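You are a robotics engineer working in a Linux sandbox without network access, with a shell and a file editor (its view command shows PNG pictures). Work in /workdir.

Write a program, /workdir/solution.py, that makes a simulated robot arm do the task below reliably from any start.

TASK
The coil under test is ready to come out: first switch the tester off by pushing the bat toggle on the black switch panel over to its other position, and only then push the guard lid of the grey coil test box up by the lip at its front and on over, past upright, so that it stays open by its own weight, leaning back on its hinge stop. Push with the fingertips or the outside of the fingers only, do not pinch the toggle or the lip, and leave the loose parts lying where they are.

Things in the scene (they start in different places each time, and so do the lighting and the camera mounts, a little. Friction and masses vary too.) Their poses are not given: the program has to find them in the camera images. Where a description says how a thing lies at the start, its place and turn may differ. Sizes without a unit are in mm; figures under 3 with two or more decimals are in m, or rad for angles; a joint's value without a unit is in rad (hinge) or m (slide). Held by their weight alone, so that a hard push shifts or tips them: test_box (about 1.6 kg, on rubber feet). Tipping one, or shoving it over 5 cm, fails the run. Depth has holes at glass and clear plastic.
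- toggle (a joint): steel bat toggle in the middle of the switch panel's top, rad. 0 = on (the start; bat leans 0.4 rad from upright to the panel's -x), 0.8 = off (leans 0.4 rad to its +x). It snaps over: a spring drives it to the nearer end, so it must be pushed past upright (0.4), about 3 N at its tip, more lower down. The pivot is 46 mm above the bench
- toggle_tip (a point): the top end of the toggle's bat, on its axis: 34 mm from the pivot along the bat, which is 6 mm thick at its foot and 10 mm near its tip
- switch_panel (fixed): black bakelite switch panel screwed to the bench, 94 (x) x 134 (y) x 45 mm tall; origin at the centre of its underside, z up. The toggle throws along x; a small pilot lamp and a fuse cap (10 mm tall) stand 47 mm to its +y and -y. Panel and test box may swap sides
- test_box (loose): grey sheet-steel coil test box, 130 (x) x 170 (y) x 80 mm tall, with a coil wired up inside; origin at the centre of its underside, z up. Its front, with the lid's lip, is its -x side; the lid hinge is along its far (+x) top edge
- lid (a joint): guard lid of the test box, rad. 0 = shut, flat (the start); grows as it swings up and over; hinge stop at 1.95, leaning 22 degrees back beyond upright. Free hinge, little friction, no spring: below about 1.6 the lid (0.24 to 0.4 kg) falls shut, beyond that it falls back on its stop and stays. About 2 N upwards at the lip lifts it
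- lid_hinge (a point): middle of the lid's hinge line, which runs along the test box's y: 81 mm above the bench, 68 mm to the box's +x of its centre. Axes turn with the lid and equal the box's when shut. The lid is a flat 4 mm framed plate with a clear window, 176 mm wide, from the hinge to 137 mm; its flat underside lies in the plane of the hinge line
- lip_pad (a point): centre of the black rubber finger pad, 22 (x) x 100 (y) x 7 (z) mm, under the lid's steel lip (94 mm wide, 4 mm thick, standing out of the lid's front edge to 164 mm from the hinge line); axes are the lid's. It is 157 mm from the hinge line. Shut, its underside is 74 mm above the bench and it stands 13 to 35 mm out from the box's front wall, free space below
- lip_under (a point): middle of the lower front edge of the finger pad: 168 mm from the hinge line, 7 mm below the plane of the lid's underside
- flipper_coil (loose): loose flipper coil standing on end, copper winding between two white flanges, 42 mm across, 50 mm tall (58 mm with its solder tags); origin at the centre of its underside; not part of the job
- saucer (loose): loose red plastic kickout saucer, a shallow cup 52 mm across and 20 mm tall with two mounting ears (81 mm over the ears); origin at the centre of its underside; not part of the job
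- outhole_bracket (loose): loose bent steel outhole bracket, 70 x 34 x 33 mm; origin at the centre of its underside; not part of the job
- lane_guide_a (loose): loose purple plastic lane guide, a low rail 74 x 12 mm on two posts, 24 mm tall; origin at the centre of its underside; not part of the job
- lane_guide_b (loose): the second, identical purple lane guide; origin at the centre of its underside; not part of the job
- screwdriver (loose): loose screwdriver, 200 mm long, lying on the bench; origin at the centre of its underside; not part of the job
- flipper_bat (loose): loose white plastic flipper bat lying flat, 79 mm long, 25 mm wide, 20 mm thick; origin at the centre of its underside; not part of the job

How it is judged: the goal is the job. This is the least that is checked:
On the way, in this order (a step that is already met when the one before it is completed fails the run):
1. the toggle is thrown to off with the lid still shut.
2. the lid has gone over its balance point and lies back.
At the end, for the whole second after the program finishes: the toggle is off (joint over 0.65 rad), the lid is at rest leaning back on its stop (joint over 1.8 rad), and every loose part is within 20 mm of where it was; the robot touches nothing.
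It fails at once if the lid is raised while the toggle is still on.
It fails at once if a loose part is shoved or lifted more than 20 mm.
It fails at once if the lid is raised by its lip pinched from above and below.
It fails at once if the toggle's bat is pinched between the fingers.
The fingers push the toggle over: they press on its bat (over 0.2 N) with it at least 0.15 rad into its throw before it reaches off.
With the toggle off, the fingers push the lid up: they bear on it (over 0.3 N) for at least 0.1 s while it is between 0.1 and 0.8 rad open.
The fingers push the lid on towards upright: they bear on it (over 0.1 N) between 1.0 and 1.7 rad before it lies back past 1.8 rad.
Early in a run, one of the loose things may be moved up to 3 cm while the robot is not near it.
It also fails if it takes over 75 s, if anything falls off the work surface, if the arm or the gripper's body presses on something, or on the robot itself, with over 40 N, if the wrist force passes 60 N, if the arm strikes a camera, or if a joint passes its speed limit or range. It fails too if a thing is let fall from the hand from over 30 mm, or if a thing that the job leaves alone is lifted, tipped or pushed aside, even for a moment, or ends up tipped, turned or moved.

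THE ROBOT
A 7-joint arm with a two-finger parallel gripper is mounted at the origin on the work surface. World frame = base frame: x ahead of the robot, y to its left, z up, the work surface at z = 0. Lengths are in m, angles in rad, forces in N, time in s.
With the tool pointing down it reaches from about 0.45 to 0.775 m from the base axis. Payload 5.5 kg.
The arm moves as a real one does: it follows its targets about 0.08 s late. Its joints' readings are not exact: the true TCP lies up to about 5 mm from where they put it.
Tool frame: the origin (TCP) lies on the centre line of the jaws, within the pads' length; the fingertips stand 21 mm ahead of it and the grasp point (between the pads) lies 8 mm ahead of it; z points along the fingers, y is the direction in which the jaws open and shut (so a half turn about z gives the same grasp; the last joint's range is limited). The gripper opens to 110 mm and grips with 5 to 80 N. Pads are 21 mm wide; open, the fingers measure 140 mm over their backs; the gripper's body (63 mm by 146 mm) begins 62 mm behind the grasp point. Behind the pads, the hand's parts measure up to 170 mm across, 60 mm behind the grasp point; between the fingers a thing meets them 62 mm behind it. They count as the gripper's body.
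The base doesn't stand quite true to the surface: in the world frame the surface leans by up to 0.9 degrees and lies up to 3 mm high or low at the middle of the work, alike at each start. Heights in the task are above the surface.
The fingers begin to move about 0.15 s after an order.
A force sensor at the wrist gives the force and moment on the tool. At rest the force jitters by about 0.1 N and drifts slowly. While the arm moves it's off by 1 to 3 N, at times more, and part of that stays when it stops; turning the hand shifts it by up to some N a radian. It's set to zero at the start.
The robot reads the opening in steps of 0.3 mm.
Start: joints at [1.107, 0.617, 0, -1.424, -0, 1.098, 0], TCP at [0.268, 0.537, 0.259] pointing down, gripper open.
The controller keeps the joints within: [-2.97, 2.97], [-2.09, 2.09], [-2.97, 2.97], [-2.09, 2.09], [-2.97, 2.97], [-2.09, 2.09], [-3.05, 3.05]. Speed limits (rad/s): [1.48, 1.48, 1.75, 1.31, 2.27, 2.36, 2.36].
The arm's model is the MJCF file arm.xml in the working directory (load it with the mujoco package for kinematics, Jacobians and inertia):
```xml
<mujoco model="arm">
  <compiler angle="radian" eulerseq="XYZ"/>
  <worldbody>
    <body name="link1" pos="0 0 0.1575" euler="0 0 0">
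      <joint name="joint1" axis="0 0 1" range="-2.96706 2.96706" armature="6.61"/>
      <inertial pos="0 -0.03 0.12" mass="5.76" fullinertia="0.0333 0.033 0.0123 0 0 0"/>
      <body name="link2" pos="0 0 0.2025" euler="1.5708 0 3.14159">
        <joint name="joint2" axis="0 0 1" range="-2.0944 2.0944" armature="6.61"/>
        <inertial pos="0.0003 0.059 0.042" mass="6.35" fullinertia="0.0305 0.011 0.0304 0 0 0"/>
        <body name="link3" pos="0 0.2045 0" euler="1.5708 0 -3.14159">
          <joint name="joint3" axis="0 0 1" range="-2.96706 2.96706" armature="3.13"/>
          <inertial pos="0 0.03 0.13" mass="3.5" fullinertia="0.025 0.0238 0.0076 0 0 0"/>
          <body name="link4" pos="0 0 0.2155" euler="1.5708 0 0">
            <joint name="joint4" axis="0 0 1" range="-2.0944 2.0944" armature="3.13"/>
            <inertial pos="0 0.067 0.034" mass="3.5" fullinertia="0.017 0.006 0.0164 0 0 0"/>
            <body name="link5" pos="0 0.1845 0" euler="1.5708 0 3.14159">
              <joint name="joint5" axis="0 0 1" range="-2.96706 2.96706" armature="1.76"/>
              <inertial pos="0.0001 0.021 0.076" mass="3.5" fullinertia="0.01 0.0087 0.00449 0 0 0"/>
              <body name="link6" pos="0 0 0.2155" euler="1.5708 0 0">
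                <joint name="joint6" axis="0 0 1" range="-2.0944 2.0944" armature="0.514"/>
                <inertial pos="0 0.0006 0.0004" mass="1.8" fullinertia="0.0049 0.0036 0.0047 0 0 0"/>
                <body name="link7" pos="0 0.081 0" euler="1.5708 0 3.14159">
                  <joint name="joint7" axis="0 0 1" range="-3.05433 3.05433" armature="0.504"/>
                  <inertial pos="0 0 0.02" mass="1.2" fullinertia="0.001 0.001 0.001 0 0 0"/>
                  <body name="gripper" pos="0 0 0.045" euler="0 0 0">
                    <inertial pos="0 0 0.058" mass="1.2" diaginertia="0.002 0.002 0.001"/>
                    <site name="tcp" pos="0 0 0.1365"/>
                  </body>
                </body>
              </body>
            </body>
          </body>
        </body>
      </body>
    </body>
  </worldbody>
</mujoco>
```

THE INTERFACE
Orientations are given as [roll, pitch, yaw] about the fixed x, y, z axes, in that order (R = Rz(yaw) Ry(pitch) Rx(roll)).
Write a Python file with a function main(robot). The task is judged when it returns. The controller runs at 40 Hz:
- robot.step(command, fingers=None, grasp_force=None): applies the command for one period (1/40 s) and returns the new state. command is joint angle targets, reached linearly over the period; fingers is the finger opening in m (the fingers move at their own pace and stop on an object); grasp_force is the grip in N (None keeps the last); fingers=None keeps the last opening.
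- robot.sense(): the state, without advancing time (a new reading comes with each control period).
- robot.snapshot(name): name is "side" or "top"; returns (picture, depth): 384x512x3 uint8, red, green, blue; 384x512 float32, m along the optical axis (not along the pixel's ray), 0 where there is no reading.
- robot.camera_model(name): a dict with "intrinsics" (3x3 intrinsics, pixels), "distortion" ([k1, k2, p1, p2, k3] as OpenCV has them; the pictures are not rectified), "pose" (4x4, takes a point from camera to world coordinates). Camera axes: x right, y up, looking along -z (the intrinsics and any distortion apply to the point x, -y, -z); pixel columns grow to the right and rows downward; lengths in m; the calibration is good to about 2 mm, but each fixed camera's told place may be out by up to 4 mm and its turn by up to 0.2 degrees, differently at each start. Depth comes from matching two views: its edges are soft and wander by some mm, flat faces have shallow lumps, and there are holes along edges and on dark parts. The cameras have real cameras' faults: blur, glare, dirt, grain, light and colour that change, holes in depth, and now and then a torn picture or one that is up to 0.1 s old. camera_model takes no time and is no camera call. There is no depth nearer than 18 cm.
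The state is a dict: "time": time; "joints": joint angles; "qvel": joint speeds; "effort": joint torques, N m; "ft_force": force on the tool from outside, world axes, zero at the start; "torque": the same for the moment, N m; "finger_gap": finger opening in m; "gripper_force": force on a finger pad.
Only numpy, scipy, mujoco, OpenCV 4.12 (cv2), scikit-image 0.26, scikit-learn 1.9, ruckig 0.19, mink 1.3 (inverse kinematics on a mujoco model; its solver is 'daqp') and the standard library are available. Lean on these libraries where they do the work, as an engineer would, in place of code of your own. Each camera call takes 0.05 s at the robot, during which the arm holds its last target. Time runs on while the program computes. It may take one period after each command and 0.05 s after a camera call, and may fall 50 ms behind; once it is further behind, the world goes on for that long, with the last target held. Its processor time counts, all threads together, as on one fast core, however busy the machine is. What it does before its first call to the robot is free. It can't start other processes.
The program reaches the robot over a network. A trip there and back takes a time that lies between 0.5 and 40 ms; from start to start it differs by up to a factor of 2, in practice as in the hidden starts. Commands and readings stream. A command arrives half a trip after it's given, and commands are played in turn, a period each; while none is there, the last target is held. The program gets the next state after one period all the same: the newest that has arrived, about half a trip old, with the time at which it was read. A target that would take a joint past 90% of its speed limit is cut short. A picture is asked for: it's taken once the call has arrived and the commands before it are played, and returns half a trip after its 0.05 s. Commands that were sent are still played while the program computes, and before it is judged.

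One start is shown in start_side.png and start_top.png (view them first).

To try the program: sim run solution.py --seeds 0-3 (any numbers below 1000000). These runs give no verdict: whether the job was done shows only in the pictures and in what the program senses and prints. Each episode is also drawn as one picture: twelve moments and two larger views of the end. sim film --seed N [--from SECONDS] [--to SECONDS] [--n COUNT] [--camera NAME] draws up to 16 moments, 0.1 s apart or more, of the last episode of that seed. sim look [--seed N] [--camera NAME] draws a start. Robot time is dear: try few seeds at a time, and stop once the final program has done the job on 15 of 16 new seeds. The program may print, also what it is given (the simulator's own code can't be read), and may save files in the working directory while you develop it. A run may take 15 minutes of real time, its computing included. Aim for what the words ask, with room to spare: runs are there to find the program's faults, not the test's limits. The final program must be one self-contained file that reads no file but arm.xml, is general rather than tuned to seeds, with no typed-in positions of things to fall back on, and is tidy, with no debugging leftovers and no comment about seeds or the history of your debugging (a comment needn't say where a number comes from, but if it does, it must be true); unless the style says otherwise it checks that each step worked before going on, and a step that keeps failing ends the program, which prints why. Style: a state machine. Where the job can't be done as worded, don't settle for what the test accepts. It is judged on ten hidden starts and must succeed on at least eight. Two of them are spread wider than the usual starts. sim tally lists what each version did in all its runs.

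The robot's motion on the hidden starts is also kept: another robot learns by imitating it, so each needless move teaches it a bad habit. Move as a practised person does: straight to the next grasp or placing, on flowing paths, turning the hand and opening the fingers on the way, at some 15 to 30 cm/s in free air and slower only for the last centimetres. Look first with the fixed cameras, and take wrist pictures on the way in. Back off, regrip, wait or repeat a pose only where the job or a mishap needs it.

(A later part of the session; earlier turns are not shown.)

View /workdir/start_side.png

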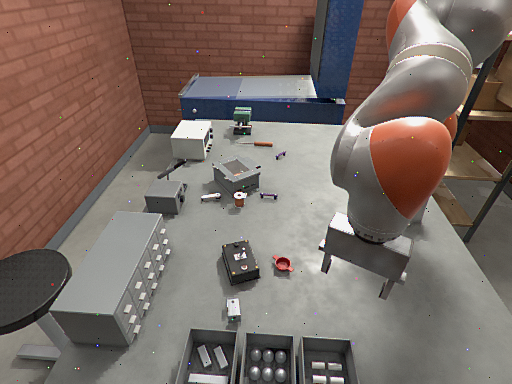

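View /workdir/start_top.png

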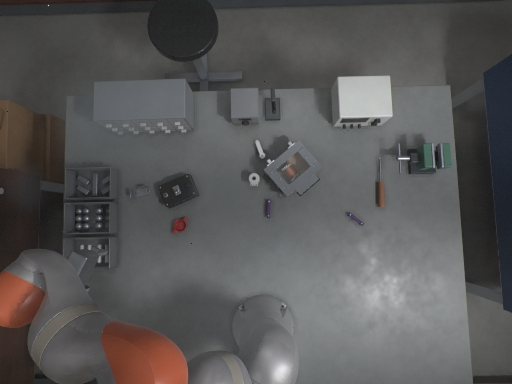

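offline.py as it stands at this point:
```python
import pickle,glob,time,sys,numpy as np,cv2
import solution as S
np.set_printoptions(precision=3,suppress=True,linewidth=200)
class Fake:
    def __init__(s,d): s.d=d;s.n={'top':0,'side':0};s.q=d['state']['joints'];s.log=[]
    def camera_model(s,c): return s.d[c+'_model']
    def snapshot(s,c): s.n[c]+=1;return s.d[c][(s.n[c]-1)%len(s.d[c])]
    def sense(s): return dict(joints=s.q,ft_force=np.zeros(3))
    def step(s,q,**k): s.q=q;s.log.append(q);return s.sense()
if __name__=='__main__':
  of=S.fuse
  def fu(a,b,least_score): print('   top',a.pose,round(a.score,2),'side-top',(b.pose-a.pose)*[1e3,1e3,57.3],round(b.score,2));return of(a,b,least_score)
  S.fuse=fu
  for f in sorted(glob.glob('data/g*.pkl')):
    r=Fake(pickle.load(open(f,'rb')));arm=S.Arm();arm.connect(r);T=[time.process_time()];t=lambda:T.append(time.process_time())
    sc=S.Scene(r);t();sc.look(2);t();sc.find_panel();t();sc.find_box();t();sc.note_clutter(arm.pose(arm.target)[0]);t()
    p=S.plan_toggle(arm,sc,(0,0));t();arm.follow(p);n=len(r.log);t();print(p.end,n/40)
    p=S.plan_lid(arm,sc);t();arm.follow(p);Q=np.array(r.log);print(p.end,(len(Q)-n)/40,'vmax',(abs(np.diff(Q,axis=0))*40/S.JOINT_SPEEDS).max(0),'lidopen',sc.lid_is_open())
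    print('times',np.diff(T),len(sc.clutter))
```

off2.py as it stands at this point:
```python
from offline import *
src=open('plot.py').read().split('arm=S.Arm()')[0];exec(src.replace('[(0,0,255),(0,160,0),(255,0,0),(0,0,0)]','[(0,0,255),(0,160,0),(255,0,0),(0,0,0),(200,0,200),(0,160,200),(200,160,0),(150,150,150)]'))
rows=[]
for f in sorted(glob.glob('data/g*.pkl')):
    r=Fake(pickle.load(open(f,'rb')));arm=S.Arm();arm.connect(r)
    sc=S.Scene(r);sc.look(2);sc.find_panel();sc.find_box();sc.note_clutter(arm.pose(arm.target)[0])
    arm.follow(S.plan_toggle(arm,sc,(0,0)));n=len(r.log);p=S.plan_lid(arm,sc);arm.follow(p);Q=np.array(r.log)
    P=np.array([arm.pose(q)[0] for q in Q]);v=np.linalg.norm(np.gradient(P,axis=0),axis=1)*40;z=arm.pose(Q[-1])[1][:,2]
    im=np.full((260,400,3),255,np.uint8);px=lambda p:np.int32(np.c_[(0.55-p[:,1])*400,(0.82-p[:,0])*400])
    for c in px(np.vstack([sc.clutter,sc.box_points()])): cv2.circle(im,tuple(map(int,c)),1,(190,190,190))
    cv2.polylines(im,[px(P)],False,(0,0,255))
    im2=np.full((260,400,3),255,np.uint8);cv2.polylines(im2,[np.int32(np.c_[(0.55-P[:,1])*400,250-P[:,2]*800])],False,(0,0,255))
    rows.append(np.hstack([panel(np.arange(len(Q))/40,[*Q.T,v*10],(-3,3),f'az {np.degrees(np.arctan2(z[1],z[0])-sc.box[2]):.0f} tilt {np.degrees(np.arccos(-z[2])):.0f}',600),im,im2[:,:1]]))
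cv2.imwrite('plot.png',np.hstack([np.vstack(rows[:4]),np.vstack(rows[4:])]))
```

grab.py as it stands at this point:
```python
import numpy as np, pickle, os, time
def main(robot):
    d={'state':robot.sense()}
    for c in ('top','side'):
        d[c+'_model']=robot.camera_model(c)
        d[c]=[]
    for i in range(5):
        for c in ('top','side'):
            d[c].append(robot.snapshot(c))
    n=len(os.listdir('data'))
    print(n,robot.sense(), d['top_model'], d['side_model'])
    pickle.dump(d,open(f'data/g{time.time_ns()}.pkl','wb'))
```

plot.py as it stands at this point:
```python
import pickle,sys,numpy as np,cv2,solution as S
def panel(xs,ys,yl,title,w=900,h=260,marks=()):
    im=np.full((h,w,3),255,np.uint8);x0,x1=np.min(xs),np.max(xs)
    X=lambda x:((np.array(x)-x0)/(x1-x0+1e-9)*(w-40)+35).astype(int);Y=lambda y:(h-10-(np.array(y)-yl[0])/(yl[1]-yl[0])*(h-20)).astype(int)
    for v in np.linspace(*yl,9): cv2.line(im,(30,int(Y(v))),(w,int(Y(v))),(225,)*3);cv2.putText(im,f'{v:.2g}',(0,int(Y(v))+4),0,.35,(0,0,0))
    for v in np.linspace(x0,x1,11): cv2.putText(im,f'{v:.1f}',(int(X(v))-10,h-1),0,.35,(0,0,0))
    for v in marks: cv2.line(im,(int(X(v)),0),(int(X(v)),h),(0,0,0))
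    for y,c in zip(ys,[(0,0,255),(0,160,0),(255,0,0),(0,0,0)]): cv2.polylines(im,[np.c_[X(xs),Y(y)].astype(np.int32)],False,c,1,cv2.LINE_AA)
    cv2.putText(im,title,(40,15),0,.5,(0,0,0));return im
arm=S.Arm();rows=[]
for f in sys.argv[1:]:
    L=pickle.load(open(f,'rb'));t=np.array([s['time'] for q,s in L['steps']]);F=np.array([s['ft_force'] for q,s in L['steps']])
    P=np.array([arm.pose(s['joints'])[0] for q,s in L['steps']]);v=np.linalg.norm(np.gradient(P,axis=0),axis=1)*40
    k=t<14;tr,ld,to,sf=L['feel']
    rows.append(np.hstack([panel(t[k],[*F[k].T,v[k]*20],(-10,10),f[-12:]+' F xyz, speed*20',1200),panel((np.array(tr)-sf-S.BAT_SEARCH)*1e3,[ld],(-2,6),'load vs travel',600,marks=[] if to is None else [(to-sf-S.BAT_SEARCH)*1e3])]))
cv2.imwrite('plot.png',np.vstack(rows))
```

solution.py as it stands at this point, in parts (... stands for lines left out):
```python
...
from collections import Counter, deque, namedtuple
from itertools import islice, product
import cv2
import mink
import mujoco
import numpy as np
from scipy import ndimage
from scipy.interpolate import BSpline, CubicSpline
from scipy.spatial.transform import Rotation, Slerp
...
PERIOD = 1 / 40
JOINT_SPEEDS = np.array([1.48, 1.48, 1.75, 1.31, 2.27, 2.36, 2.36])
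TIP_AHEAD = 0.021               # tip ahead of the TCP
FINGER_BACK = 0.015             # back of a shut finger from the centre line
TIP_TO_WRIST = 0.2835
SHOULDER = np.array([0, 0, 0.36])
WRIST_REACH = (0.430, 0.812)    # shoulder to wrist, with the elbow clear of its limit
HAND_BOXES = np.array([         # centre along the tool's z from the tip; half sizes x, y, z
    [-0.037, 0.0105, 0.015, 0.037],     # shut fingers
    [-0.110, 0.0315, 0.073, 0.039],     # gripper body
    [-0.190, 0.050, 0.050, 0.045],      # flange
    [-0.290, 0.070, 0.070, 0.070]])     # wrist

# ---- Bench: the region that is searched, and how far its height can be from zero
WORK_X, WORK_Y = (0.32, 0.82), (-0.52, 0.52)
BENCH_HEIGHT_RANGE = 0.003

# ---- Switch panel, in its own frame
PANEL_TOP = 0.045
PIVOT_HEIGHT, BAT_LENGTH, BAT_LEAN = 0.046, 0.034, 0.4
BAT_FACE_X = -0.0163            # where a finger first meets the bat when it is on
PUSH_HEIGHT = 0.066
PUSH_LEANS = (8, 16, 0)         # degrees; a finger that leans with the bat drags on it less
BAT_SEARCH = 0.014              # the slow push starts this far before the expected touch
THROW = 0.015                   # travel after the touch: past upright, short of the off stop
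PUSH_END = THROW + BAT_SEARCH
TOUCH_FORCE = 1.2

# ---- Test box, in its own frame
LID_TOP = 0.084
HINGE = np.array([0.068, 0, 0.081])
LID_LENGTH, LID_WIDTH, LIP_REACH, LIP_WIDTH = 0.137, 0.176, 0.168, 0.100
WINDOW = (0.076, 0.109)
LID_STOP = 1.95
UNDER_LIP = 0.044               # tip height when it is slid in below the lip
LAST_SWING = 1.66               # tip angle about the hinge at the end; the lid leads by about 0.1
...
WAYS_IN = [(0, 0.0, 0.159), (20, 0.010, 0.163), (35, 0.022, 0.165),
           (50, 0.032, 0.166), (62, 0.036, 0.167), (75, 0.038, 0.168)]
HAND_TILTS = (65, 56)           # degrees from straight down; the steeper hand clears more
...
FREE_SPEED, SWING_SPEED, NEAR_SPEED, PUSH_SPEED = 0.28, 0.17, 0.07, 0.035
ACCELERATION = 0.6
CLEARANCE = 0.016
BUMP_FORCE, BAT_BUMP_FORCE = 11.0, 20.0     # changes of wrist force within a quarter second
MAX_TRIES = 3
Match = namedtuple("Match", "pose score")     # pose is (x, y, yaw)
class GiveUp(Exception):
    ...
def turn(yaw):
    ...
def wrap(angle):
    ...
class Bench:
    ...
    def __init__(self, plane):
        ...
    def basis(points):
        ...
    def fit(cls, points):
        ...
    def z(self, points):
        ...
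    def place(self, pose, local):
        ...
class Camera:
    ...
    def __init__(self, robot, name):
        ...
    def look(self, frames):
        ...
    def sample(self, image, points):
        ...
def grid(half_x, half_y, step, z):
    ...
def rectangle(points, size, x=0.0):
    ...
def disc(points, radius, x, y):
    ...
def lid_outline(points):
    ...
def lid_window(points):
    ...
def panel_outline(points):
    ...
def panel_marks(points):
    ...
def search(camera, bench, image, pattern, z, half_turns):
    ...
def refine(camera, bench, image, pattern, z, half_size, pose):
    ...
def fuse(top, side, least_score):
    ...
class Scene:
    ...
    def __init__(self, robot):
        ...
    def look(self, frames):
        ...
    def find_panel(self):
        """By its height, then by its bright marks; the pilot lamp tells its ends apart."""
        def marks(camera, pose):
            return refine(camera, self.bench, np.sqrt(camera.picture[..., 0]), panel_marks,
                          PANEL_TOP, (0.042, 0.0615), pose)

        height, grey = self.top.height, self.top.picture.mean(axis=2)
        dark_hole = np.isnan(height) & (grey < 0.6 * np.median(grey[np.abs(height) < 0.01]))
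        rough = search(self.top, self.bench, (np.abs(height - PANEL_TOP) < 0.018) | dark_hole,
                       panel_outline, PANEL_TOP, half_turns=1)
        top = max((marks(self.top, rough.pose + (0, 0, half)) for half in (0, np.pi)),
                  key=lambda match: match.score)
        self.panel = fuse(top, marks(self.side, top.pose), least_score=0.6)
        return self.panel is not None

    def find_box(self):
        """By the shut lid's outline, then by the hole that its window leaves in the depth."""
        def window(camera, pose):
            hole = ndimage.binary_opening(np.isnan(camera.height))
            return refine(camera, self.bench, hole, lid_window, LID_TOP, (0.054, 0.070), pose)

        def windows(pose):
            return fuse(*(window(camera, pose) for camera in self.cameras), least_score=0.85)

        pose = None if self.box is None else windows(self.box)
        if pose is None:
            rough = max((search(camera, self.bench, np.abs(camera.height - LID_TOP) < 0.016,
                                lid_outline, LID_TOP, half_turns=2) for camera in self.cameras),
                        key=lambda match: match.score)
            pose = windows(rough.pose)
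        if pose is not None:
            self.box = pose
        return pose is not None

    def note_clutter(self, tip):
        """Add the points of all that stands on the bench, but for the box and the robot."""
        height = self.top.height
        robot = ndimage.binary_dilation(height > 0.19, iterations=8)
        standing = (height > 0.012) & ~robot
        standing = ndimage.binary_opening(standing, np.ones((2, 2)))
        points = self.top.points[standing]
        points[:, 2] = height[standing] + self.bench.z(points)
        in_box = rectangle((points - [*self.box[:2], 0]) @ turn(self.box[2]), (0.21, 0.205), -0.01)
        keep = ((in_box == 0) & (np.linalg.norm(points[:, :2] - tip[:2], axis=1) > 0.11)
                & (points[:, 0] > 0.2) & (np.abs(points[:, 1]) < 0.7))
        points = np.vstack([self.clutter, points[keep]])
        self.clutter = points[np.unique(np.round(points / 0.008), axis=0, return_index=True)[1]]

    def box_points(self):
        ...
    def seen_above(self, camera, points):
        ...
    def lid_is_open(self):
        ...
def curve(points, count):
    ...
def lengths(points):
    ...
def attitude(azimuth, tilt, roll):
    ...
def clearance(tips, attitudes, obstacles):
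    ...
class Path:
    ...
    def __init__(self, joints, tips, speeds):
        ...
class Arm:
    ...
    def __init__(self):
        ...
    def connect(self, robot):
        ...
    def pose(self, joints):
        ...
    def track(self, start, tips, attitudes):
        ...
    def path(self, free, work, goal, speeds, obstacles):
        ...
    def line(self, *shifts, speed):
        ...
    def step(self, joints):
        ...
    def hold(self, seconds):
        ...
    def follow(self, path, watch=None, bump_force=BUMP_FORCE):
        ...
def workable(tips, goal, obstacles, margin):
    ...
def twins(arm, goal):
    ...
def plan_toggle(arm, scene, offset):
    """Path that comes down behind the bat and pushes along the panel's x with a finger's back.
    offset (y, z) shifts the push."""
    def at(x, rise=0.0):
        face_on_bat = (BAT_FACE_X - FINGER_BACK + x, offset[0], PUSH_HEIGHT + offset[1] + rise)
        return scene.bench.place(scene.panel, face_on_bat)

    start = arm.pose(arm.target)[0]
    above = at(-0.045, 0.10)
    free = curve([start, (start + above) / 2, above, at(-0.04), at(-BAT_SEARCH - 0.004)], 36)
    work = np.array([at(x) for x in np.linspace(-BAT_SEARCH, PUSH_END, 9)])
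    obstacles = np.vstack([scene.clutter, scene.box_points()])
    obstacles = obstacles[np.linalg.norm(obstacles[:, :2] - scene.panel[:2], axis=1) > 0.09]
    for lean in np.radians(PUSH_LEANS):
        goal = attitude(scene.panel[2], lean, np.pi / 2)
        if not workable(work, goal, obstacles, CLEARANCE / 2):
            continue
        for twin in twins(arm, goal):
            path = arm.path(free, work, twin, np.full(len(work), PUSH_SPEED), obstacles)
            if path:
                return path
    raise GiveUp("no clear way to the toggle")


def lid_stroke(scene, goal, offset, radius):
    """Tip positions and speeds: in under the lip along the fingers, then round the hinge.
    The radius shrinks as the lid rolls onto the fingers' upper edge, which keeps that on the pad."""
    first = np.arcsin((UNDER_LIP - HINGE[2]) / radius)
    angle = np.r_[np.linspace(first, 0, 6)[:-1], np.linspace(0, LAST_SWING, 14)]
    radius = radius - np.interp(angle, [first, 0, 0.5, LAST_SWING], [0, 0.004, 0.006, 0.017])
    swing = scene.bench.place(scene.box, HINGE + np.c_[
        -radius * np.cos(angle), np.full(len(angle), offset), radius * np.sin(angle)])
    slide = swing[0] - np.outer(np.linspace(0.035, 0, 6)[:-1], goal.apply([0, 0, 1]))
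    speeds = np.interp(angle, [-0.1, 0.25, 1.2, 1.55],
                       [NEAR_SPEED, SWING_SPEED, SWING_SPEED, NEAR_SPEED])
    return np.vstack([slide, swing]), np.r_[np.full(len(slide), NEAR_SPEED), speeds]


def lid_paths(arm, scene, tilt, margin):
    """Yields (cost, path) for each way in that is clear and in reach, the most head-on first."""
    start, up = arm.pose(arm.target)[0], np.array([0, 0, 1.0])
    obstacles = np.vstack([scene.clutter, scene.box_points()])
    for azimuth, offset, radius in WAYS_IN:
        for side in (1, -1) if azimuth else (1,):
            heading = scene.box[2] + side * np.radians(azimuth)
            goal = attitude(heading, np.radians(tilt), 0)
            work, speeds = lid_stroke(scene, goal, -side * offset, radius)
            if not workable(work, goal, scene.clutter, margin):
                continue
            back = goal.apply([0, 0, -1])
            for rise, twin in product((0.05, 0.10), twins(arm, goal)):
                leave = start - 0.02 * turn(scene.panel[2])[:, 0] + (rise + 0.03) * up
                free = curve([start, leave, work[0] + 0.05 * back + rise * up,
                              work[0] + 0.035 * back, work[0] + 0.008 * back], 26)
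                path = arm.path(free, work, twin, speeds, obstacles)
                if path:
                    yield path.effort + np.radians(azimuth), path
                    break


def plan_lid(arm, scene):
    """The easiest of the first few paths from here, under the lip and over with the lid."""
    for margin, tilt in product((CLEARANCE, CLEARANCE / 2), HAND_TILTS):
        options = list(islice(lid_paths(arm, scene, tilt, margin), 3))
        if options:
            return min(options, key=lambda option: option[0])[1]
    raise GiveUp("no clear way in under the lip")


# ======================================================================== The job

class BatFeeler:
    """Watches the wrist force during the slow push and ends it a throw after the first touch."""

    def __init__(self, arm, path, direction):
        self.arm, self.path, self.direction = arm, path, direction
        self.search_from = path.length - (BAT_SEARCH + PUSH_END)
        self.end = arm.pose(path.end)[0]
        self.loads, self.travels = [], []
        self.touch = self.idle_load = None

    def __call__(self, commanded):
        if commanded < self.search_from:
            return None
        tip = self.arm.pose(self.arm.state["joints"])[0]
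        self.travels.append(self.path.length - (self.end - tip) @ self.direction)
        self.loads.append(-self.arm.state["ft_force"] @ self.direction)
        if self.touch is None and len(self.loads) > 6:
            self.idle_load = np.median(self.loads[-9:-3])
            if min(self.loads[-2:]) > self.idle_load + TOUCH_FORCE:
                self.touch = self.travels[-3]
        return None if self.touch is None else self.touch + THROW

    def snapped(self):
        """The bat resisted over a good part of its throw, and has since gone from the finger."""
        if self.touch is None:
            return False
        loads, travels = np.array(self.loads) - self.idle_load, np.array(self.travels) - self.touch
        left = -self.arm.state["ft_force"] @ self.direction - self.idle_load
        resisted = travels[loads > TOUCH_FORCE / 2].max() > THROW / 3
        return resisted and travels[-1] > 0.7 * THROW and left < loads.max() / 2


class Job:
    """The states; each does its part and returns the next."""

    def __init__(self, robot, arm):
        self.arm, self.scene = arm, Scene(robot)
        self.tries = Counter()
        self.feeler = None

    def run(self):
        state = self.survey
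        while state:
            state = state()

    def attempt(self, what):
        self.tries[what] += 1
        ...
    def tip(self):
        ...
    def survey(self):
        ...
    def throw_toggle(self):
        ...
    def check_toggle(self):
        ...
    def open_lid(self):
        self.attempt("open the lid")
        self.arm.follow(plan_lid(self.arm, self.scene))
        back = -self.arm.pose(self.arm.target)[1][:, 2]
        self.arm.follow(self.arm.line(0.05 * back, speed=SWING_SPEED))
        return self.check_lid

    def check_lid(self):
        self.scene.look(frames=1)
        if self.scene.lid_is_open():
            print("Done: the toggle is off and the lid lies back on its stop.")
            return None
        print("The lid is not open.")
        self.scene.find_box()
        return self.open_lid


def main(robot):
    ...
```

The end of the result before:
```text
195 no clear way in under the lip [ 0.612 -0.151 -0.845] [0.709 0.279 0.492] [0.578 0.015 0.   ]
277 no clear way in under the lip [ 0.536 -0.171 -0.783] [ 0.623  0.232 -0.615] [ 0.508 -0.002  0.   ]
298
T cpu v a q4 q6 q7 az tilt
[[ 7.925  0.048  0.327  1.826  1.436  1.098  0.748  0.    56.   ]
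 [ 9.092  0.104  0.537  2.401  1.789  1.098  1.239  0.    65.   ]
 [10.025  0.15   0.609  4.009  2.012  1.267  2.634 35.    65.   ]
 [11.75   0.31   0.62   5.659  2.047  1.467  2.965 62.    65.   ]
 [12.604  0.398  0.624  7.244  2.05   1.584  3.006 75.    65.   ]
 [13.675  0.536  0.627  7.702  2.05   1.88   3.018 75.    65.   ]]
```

```bash
cd /workdir; mkdir -p old; mv logs/* old/; cat solution.py tail.txt > dev.py; sim run dev.py --seeds 2-7 | grep -v -e '^    open_lid' -e '^    throw' ; sed -i 's/(-2,6)/(-4,12)/' plot.py; python plot.py logs/*.pkl
```

View /workdir/plot.png

```text
seed 2: ran (13.49 s, 0.59 s of it while the program computed)
  peaks (forces smoothed over 0.04 s; joint_speed as a share of its limit): {'wrist_N': 6.9, 'joint_speed': 0.58}
  printed:
    survey 0.16 [ 0.6687 -0.2177 -0.6165] [ 0.5308  0.0888 -0.6011] 0.002
      touch 5.2
    check_toggle 5.29 [ 0.6687 -0.2177 -0.6165] [ 0.5308  0.089  -0.601 ] 0.002
    Done: the toggle is off and the lid lies back on its stop.
    check_lid 12.02 [ 0.6687 -0.2177 -0.6165] [ 0.5308  0.089  -0.601 ] 0.002
    logs/r1799216450094260050.pkl
seed 3: ran (12.83 s, 0.61 s of it while the program computed)
  peaks (forces smoothed over 0.04 s; joint_speed as a share of its limit): {'wrist_N': 6.76, 'joint_speed': 0.61}
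  printed:
    survey 0.17 [ 0.6777  0.0822 -0.4755] [ 0.5609 -0.2232 -0.0766] -0.0003
      touch 4.1
    check_toggle 4.46 [ 0.6777  0.0822 -0.4755] [ 0.561  -0.2229 -0.0726] -0.0003
    Done: the toggle is off and the lid lies back on its stop.
    check_lid 11.33 [ 0.6777  0.0822 -0.4755] [ 0.561  -0.2229 -0.0726] -0.0003
    logs/r1799216448274273358.pkl
seed 4: ran (13.83 s, 0.38 s of it while the program computed)
  peaks (forces smoothed over 0.04 s; joint_speed as a share of its limit): {'wrist_N': 6.47, 'joint_speed': 0.6}
  printed:
    survey 0.15 [ 0.5831 -0.2985 -0.4517] [ 0.6141  0.174  -0.2372] -0.003
      touch 11.6
    check_toggle 5.54 [ 0.5831 -0.2985 -0.4517] [ 0.6141  0.1737 -0.2288] -0.003
    Done: the toggle is off and the lid lies back on its stop.
    check_lid 12.38 [ 0.5831 -0.2985 -0.4517] [ 0.6141  0.1737 -0.2288] -0.003
    logs/r1799216449773440813.pkl
seed 5: ran (15.79 s, 0.72 s of it while the program computed)
  peaks (forces smoothed over 0.04 s; joint_speed as a share of its limit): {'wrist_N': 6.02, 'joint_speed': 0.61}
  printed:
    survey 0.16 [ 0.6366  0.1805 -0.629 ] [ 0.539  -0.1473 -0.0755] -0.003
      touch -14.5
    The toggle was not felt to snap over.
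    check_toggle 3.65 [ 0.6366  0.1805 -0.629 ] [ 0.539  -0.1473 -0.0755] -0.003
      touch 6.2
    check_toggle 6.94 [ 0.6366  0.1805 -0.629 ] [ 0.5389 -0.1464 -0.0864] -0.003
    Done: the toggle is off and the lid lies back on its stop.
    check_lid 14.29 [ 0.6366  0.1805 -0.629 ] [ 0.5389 -0.1464 -0.0864] -0.003
    logs/r1799216453721796823.pkl
seed 6: ran (12.92 s, 0.22 s of it while the program computed)
  peaks (forces smoothed over 0.04 s; joint_speed as a share of its limit): {'wrist_N': 7.03, 'joint_speed': 0.6}
  printed:
    survey 0.04 [ 0.5294 -0.1462 -0.2316] [0.5538 0.2577 0.0248] -0.003
      touch 6.1
    check_toggle 4.8 [ 0.5294 -0.1462 -0.2316] [0.5537 0.2579 0.0217] -0.003
    Done: the toggle is off and the lid lies back on its stop.
    check_lid 11.44 [ 0.5294 -0.1462 -0.2316] [0.5537 0.2579 0.0217] -0.003
    logs/r1799216474754269528.pkl
seed 7: ran (11.77 s, 0.18 s of it while the program computed)
  peaks (forces smoothed over 0.04 s; joint_speed as a share of its limit): {'wrist_N': 6.88, 'joint_speed': 0.6}
  printed:
    survey 0.0 [0.6354 0.2552 0.4484] [ 0.635  -0.1063 -0.2344] -0.003
      touch 3.6
    check_toggle 3.77 [0.6354 0.2552 0.4484] [ 0.6346 -0.1064 -0.2375] -0.003
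    Done: the toggle is off and the lid lies back on its stop.
    check_lid 10.3 [0.6354 0.2552 0.4484] [ 0.6346 -0.1064 -0.2375] -0.003
    logs/r1799216474538323950.pkl
seed 2 drawn, picture: /workdir/pics/film_16_2.png
seed 3 drawn, picture: /workdir/pics/film_16_3.png
seed 4 drawn, picture: /workdir/pics/film_16_4.png
seed 5 drawn, picture: /workdir/pics/film_16_5.png
seed 6 drawn, picture: /workdir/pics/film_16_6.png
seed 7 drawn, picture: /workdir/pics/film_16_7.png
6 run
```

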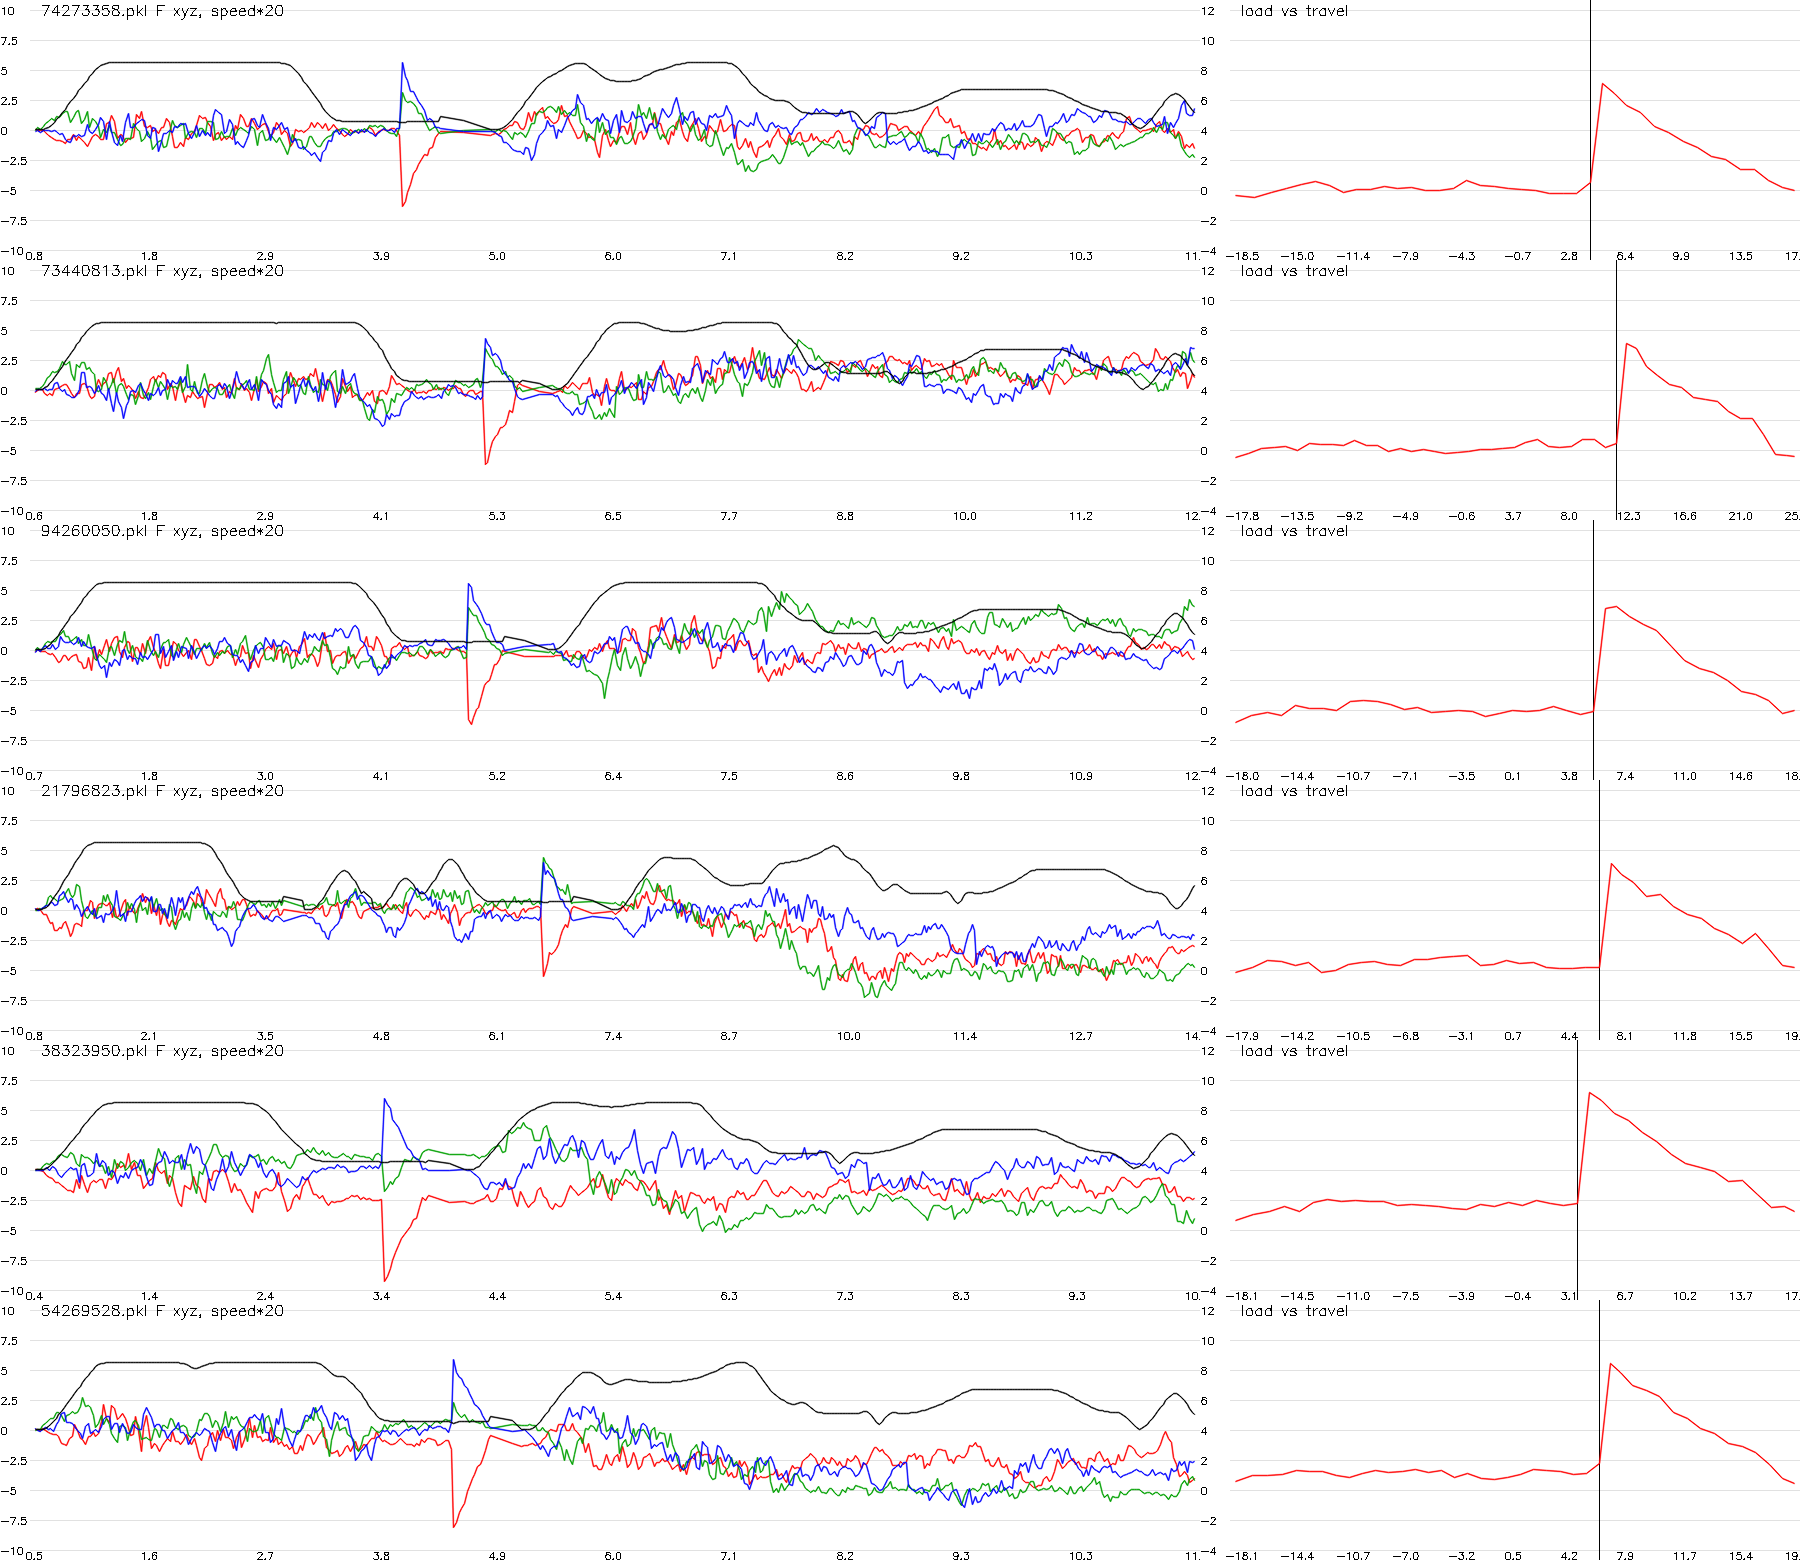

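```bash
cd /workdir; cat > ovl.py <<'E'
import pickle,sys,numpy as np,cv2,itertools,solution as S
def proj(P,m):
    p=(np.atleast_2d(P)-m['pose'][:3,3])@m['pose'][:3,:3]*[1,-1,-1]
    return cv2.projectPoints(p,np.zeros(3),np.zeros(3),m['intrinsics'],m['distortion'])[0].reshape(-1,2)
arm=S.Arm();cols=[]
def crop(L,c,k,half,centre=None,draw=True):
    _,n,(im,dep)=[x for x in L['snaps'] if x[0]==c][k];m=L[c+'_model'];tip,R=arm.pose(L['steps'][n-1][0])
    u=proj(tip-(.03*R[:,2]) if centre is None else centre,m)[0].round().astype(int);Z=300/(2*half)
    o=cv2.warpAffine(im[...,::-1],np.array([[Z,0,150-Z*u[0]],[0,Z,150-Z*u[1]]]),(300,300),flags=cv2.INTER_CUBIC)
    f=lambda P:tuple(map(int,(proj(P,m)[0]-u)*Z+150))
    if draw:
      for cz,*h in S.HAND_BOXES[:2]:
        for s in itertools.product((-1,1),repeat=3): cv2.circle(o,f(tip+R@(np.array(s)*h+[0,0,cz])),2,(0,255,0),-1)
    else:
      b=S.Bench(L['ev'][0][5])
      for x,col in((-1,(0,0,255)),(1,(0,255,0))): cv2.circle(o,f(b.place(L['ev'][0][3],[x*.0115,0,.073])),14,col,1)
    return o
for f in sys.argv[1:]:
    L=pickle.load(open(f,'rb'));pc=S.Bench(L['ev'][0][5]).place(L['ev'][0][3],[0,0,.06])
    cols.append(np.vstack([crop(L,'side',-2,28),crop(L,'top',-1,36),crop(L,'side',-1,36),crop(L,'side',0,14,pc,False),crop(L,'side',-1,14,pc,False)]))
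cv2.imwrite('plot.png',np.hstack(cols))
E
python ovl.py logs/*.pkl
```

View /workdir/plot.png

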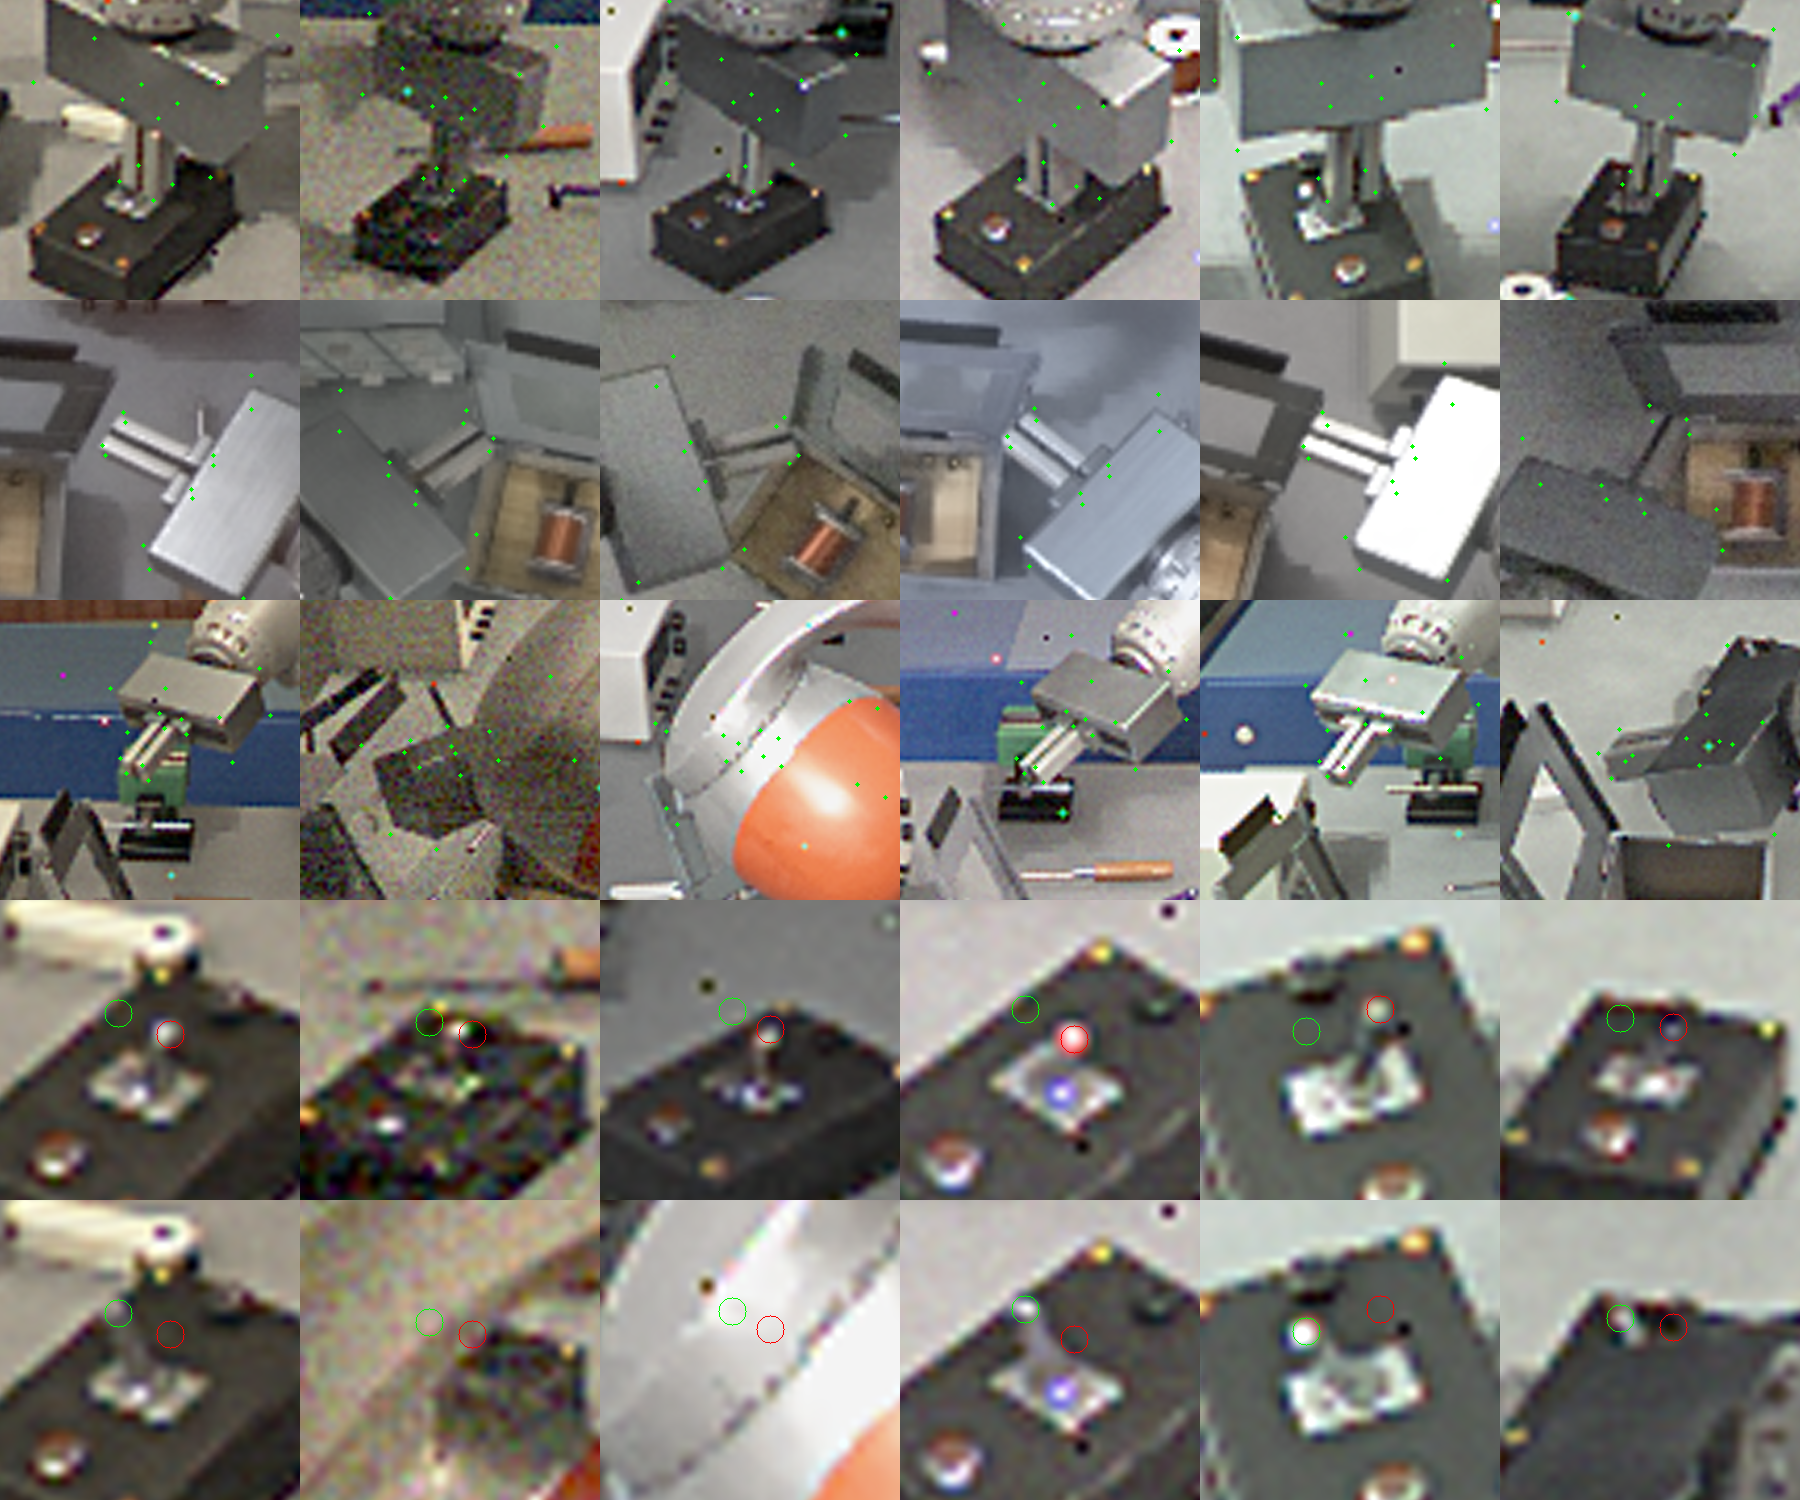

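```bash
cd /workdir; python - <<'E'
s=open('solution.py').read()
def rep(a,b):
    global s
    assert s.count(a)==1,a
    s=s.replace(a,b)
i=s.index("        def windows(pose):");j=s.index("    def note_clutter")
s=s[:i]+'''        def guesses():
            if self.box is not None:
                yield self.box
            for camera in self.cameras:
                yield search(camera, self.bench, np.abs(camera.height - LID_TOP) < 0.016,
                             lid_outline, LID_TOP, half_turns=2).pose

        for guess in guesses():
            pose = fuse(*(window(camera, guess) for camera in self.cameras), least_score=0.9)
            if pose is not None and np.linalg.norm(pose[:2] - guess[:2]) < 0.018:
                self.box = pose
                return True
        return False

'''+s[j:]
rep('''        self.panel = fuse(top, marks(self.side, top.pose), least_score=0.6)
        return self.panel is not None''','''        if top.score < 0.6:
            return False
        self.panel = fuse(top, marks(self.side, top.pose), least_score=0.5)
        return True''')
rep('''BAT_SEARCH = 0.014              # the slow push starts this far before the expected touch
THROW = 0.015                   # travel after the touch: past upright, short of the off stop
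PUSH_END = THROW + BAT_SEARCH
TOUCH_FORCE = 1.2''','''THROW = 0.015                   # travel after the touch: past upright, short of the off stop
PUSH_FROM, PUSH_TO = -0.011, 0.018 + THROW      # the slow push, from the expected touch
TOUCH_FORCE = 2.2''')
rep("PIVOT_HEIGHT, BAT_LENGTH, BAT_LEAN = 0.046, 0.034, 0.4\n","")
rep("at(-BAT_SEARCH - 0.004)","at(PUSH_FROM - 0.004)");rep("np.linspace(-BAT_SEARCH, PUSH_END, 9)","np.linspace(PUSH_FROM, PUSH_TO, 9)")
i=s.index("class BatFeeler");j=s.index("class Job")
s=s[:i]+'''class BatFeeler:
    """Watches the wrist force during the slow push and ends it a throw after the first touch.
    Its distances count along the push from where the touch is expected."""

    def __init__(self, arm, path, direction):
        self.arm, self.direction = arm, direction
        self.expected_travel = path.length - PUSH_TO
        self.expected_tip = arm.pose(path.end)[0] - PUSH_TO * direction
        self.loads, self.distances = [], []
        self.touch = self.idle_load = None

    def load(self):
        return -self.arm.state["ft_force"] @ self.direction

    def __call__(self, travel):
        if travel < self.expected_travel + PUSH_FROM:
            return None
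        tip = self.arm.pose(self.arm.state["joints"])[0]
        self.distances.append((tip - self.expected_tip) @ self.direction)
        self.loads.append(self.load())
        if self.touch is None and len(self.loads) > 4:
            self.idle_load = np.median(self.loads[-9:-2])
            if min(self.loads[-2:]) > self.idle_load + TOUCH_FORCE:
                self.touch = self.distances[-3]
        return None if self.touch is None else self.expected_travel + self.touch + THROW

    def snapped(self):
        """The bat resisted over a good part of its throw, and has since gone from the finger."""
        if self.touch is None:
            return False
        loads, pushed = np.array(self.loads) - self.idle_load, np.array(self.distances) - self.touch
        return (pushed[loads > TOUCH_FORCE / 2].max() > THROW / 3 and pushed[-1] > THROW * 2 / 3
                and self.load() - self.idle_load < loads.max() / 2)

    def aim_correction(self):
        """Where the bat was met tells how far camera and arm disagree along the push.
        Only part of that carries over to another place and attitude of the hand."""
        return 0.6 * np.clip(self.touch, -0.010, 0.010) * self.direction


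'''+s[j:]
rep("def lid_stroke(scene, goal, offset, radius):","def lid_stroke(scene, correction, goal, offset, radius):")
rep("swing = scene.bench.place(","swing = correction + scene.bench.place(")
rep("def lid_paths(arm, scene, tilt, margin):","def lid_paths(arm, scene, correction, tilt, margin):")
rep("lid_stroke(scene, goal, -side","lid_stroke(scene, correction, goal, -side")
rep('''    obstacles = np.vstack([scene.clutter, scene.box_points()])
    for azimuth''','''    obstacles = correction + np.vstack([scene.clutter, scene.box_points()])
    for azimuth''')
rep("workable(work, goal, scene.clutter, margin)","workable(work, goal, correction + scene.clutter, margin)")
rep("def plan_lid(arm, scene):","def plan_lid(arm, scene, correction):")
rep("lid_paths(arm, scene, tilt","lid_paths(arm, scene, correction, tilt")
rep('''        self.arm.follow(plan_lid(self.arm, self.scene))
''','''        if not self.arm.follow(plan_lid(self.arm, self.scene, self.feeler.aim_correction())):
            print("The hand bumped into something on its way to open the lid.")
''')
rep('''        print("The lid is not open.")
        self.scene.find_box()
        return self.open_lid
''','''        if self.scene.find_box():
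            print("The lid is still shut.")
            return self.open_lid
        self.attempt("see the lid either open or shut")
        return self.check_lid
''')
open('solution.py','w').write(s)
E
sed -i 's/plan_lid(arm,sc)/plan_lid(arm,sc,np.array([.003,0,0]))/' offline.py off2.py stress.py
sed -i "s/L\['feel'\] = .*/L['feel'] = (e.distances, e.loads, e.touch, 0)/; s/(e.touch - e.search_from - BAT_SEARCH)/e.touch/" tail.txt; sed -i 's/-sf-S.BAT_SEARCH//g' plot.py
cat > t5.py <<'E'
from offline import *
g=np.random.default_rng(0);ims=[]
for f in sorted(glob.glob('data/g*.pkl')):
    sc=S.Scene(Fake(pickle.load(open(f,'rb'))));A=[]
    for i in range(5): sc.look(1);sc.box=None;assert sc.find_panel() and sc.find_box();A.append(np.r_[sc.panel,sc.box])
    print('single-frame range',np.ptp(A,axis=0)*[1e3,1e3,57,1e3,1e3,57])
for f in sorted(glob.glob('logs/*.pkl')+glob.glob('old/*.pkl')):
    L=pickle.load(open(f,'rb'));sn={c:[x[2] for x in L['snaps'] if x[0]==c] for c in('top','side')}
    sc=S.Scene(Fake(dict(state=dict(joints=0),top_model=L['top_model'],side_model=L['side_model'],**sn)))
    sc.look(2);sc.find_box();b=sc.box.copy();sc.look(1);E=[]
    for i in range(12):
        a=g.uniform(0,7);r=g.uniform(.01,.03);sc.box=b+[r*np.cos(a),r*np.sin(a),g.uniform(-.2,.2)];ok=sc.find_box();E.append(abs(sc.box-b))
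    print('moved prior',np.max(E,0)*[1e3,1e3,57])
    T=[x[0][120:270,110:410].mean(2) for x in sn['top']]
    ims.append(np.dstack([T[-1],T[2],T[0]]).astype(np.uint8))
cv2.imwrite('plot.png',cv2.resize(np.vstack([np.hstack(ims[i:i+2]) for i in range(0,8,2)]),None,fx=2,fy=2))
E
python t5.py
```

View /workdir/plot.png

```text
single-frame range [0.023 0.009 0.002 0.122 0.405 0.468]
single-frame range [0.037 0.042 0.041 0.821 0.354 1.408]
single-frame range [0.033 0.02  0.023 0.35  0.336 0.802]
single-frame range [0.087 0.15  0.1   0.717 0.645 0.774]
single-frame range [0.195 0.322 0.133 0.537 0.55  0.644]
single-frame range [0.039 0.013 0.058 0.54  0.581 1.09 ]
single-frame range [0.102 0.135 0.161 0.285 0.506 0.829]
single-frame range [0.027 0.033 0.014 0.657 0.605 0.384]
moved prior [0.2   0.242 0.386]
moved prior [0.051 0.332 0.574]
moved prior [0.053 0.2   0.046]
moved prior [0.235 0.691 0.123]
moved prior [0.396 0.163 0.229]
moved prior [0.135 0.195 0.283]
moved prior [0.919 1.786 0.166]
moved prior [0.096 0.596 0.202]
```

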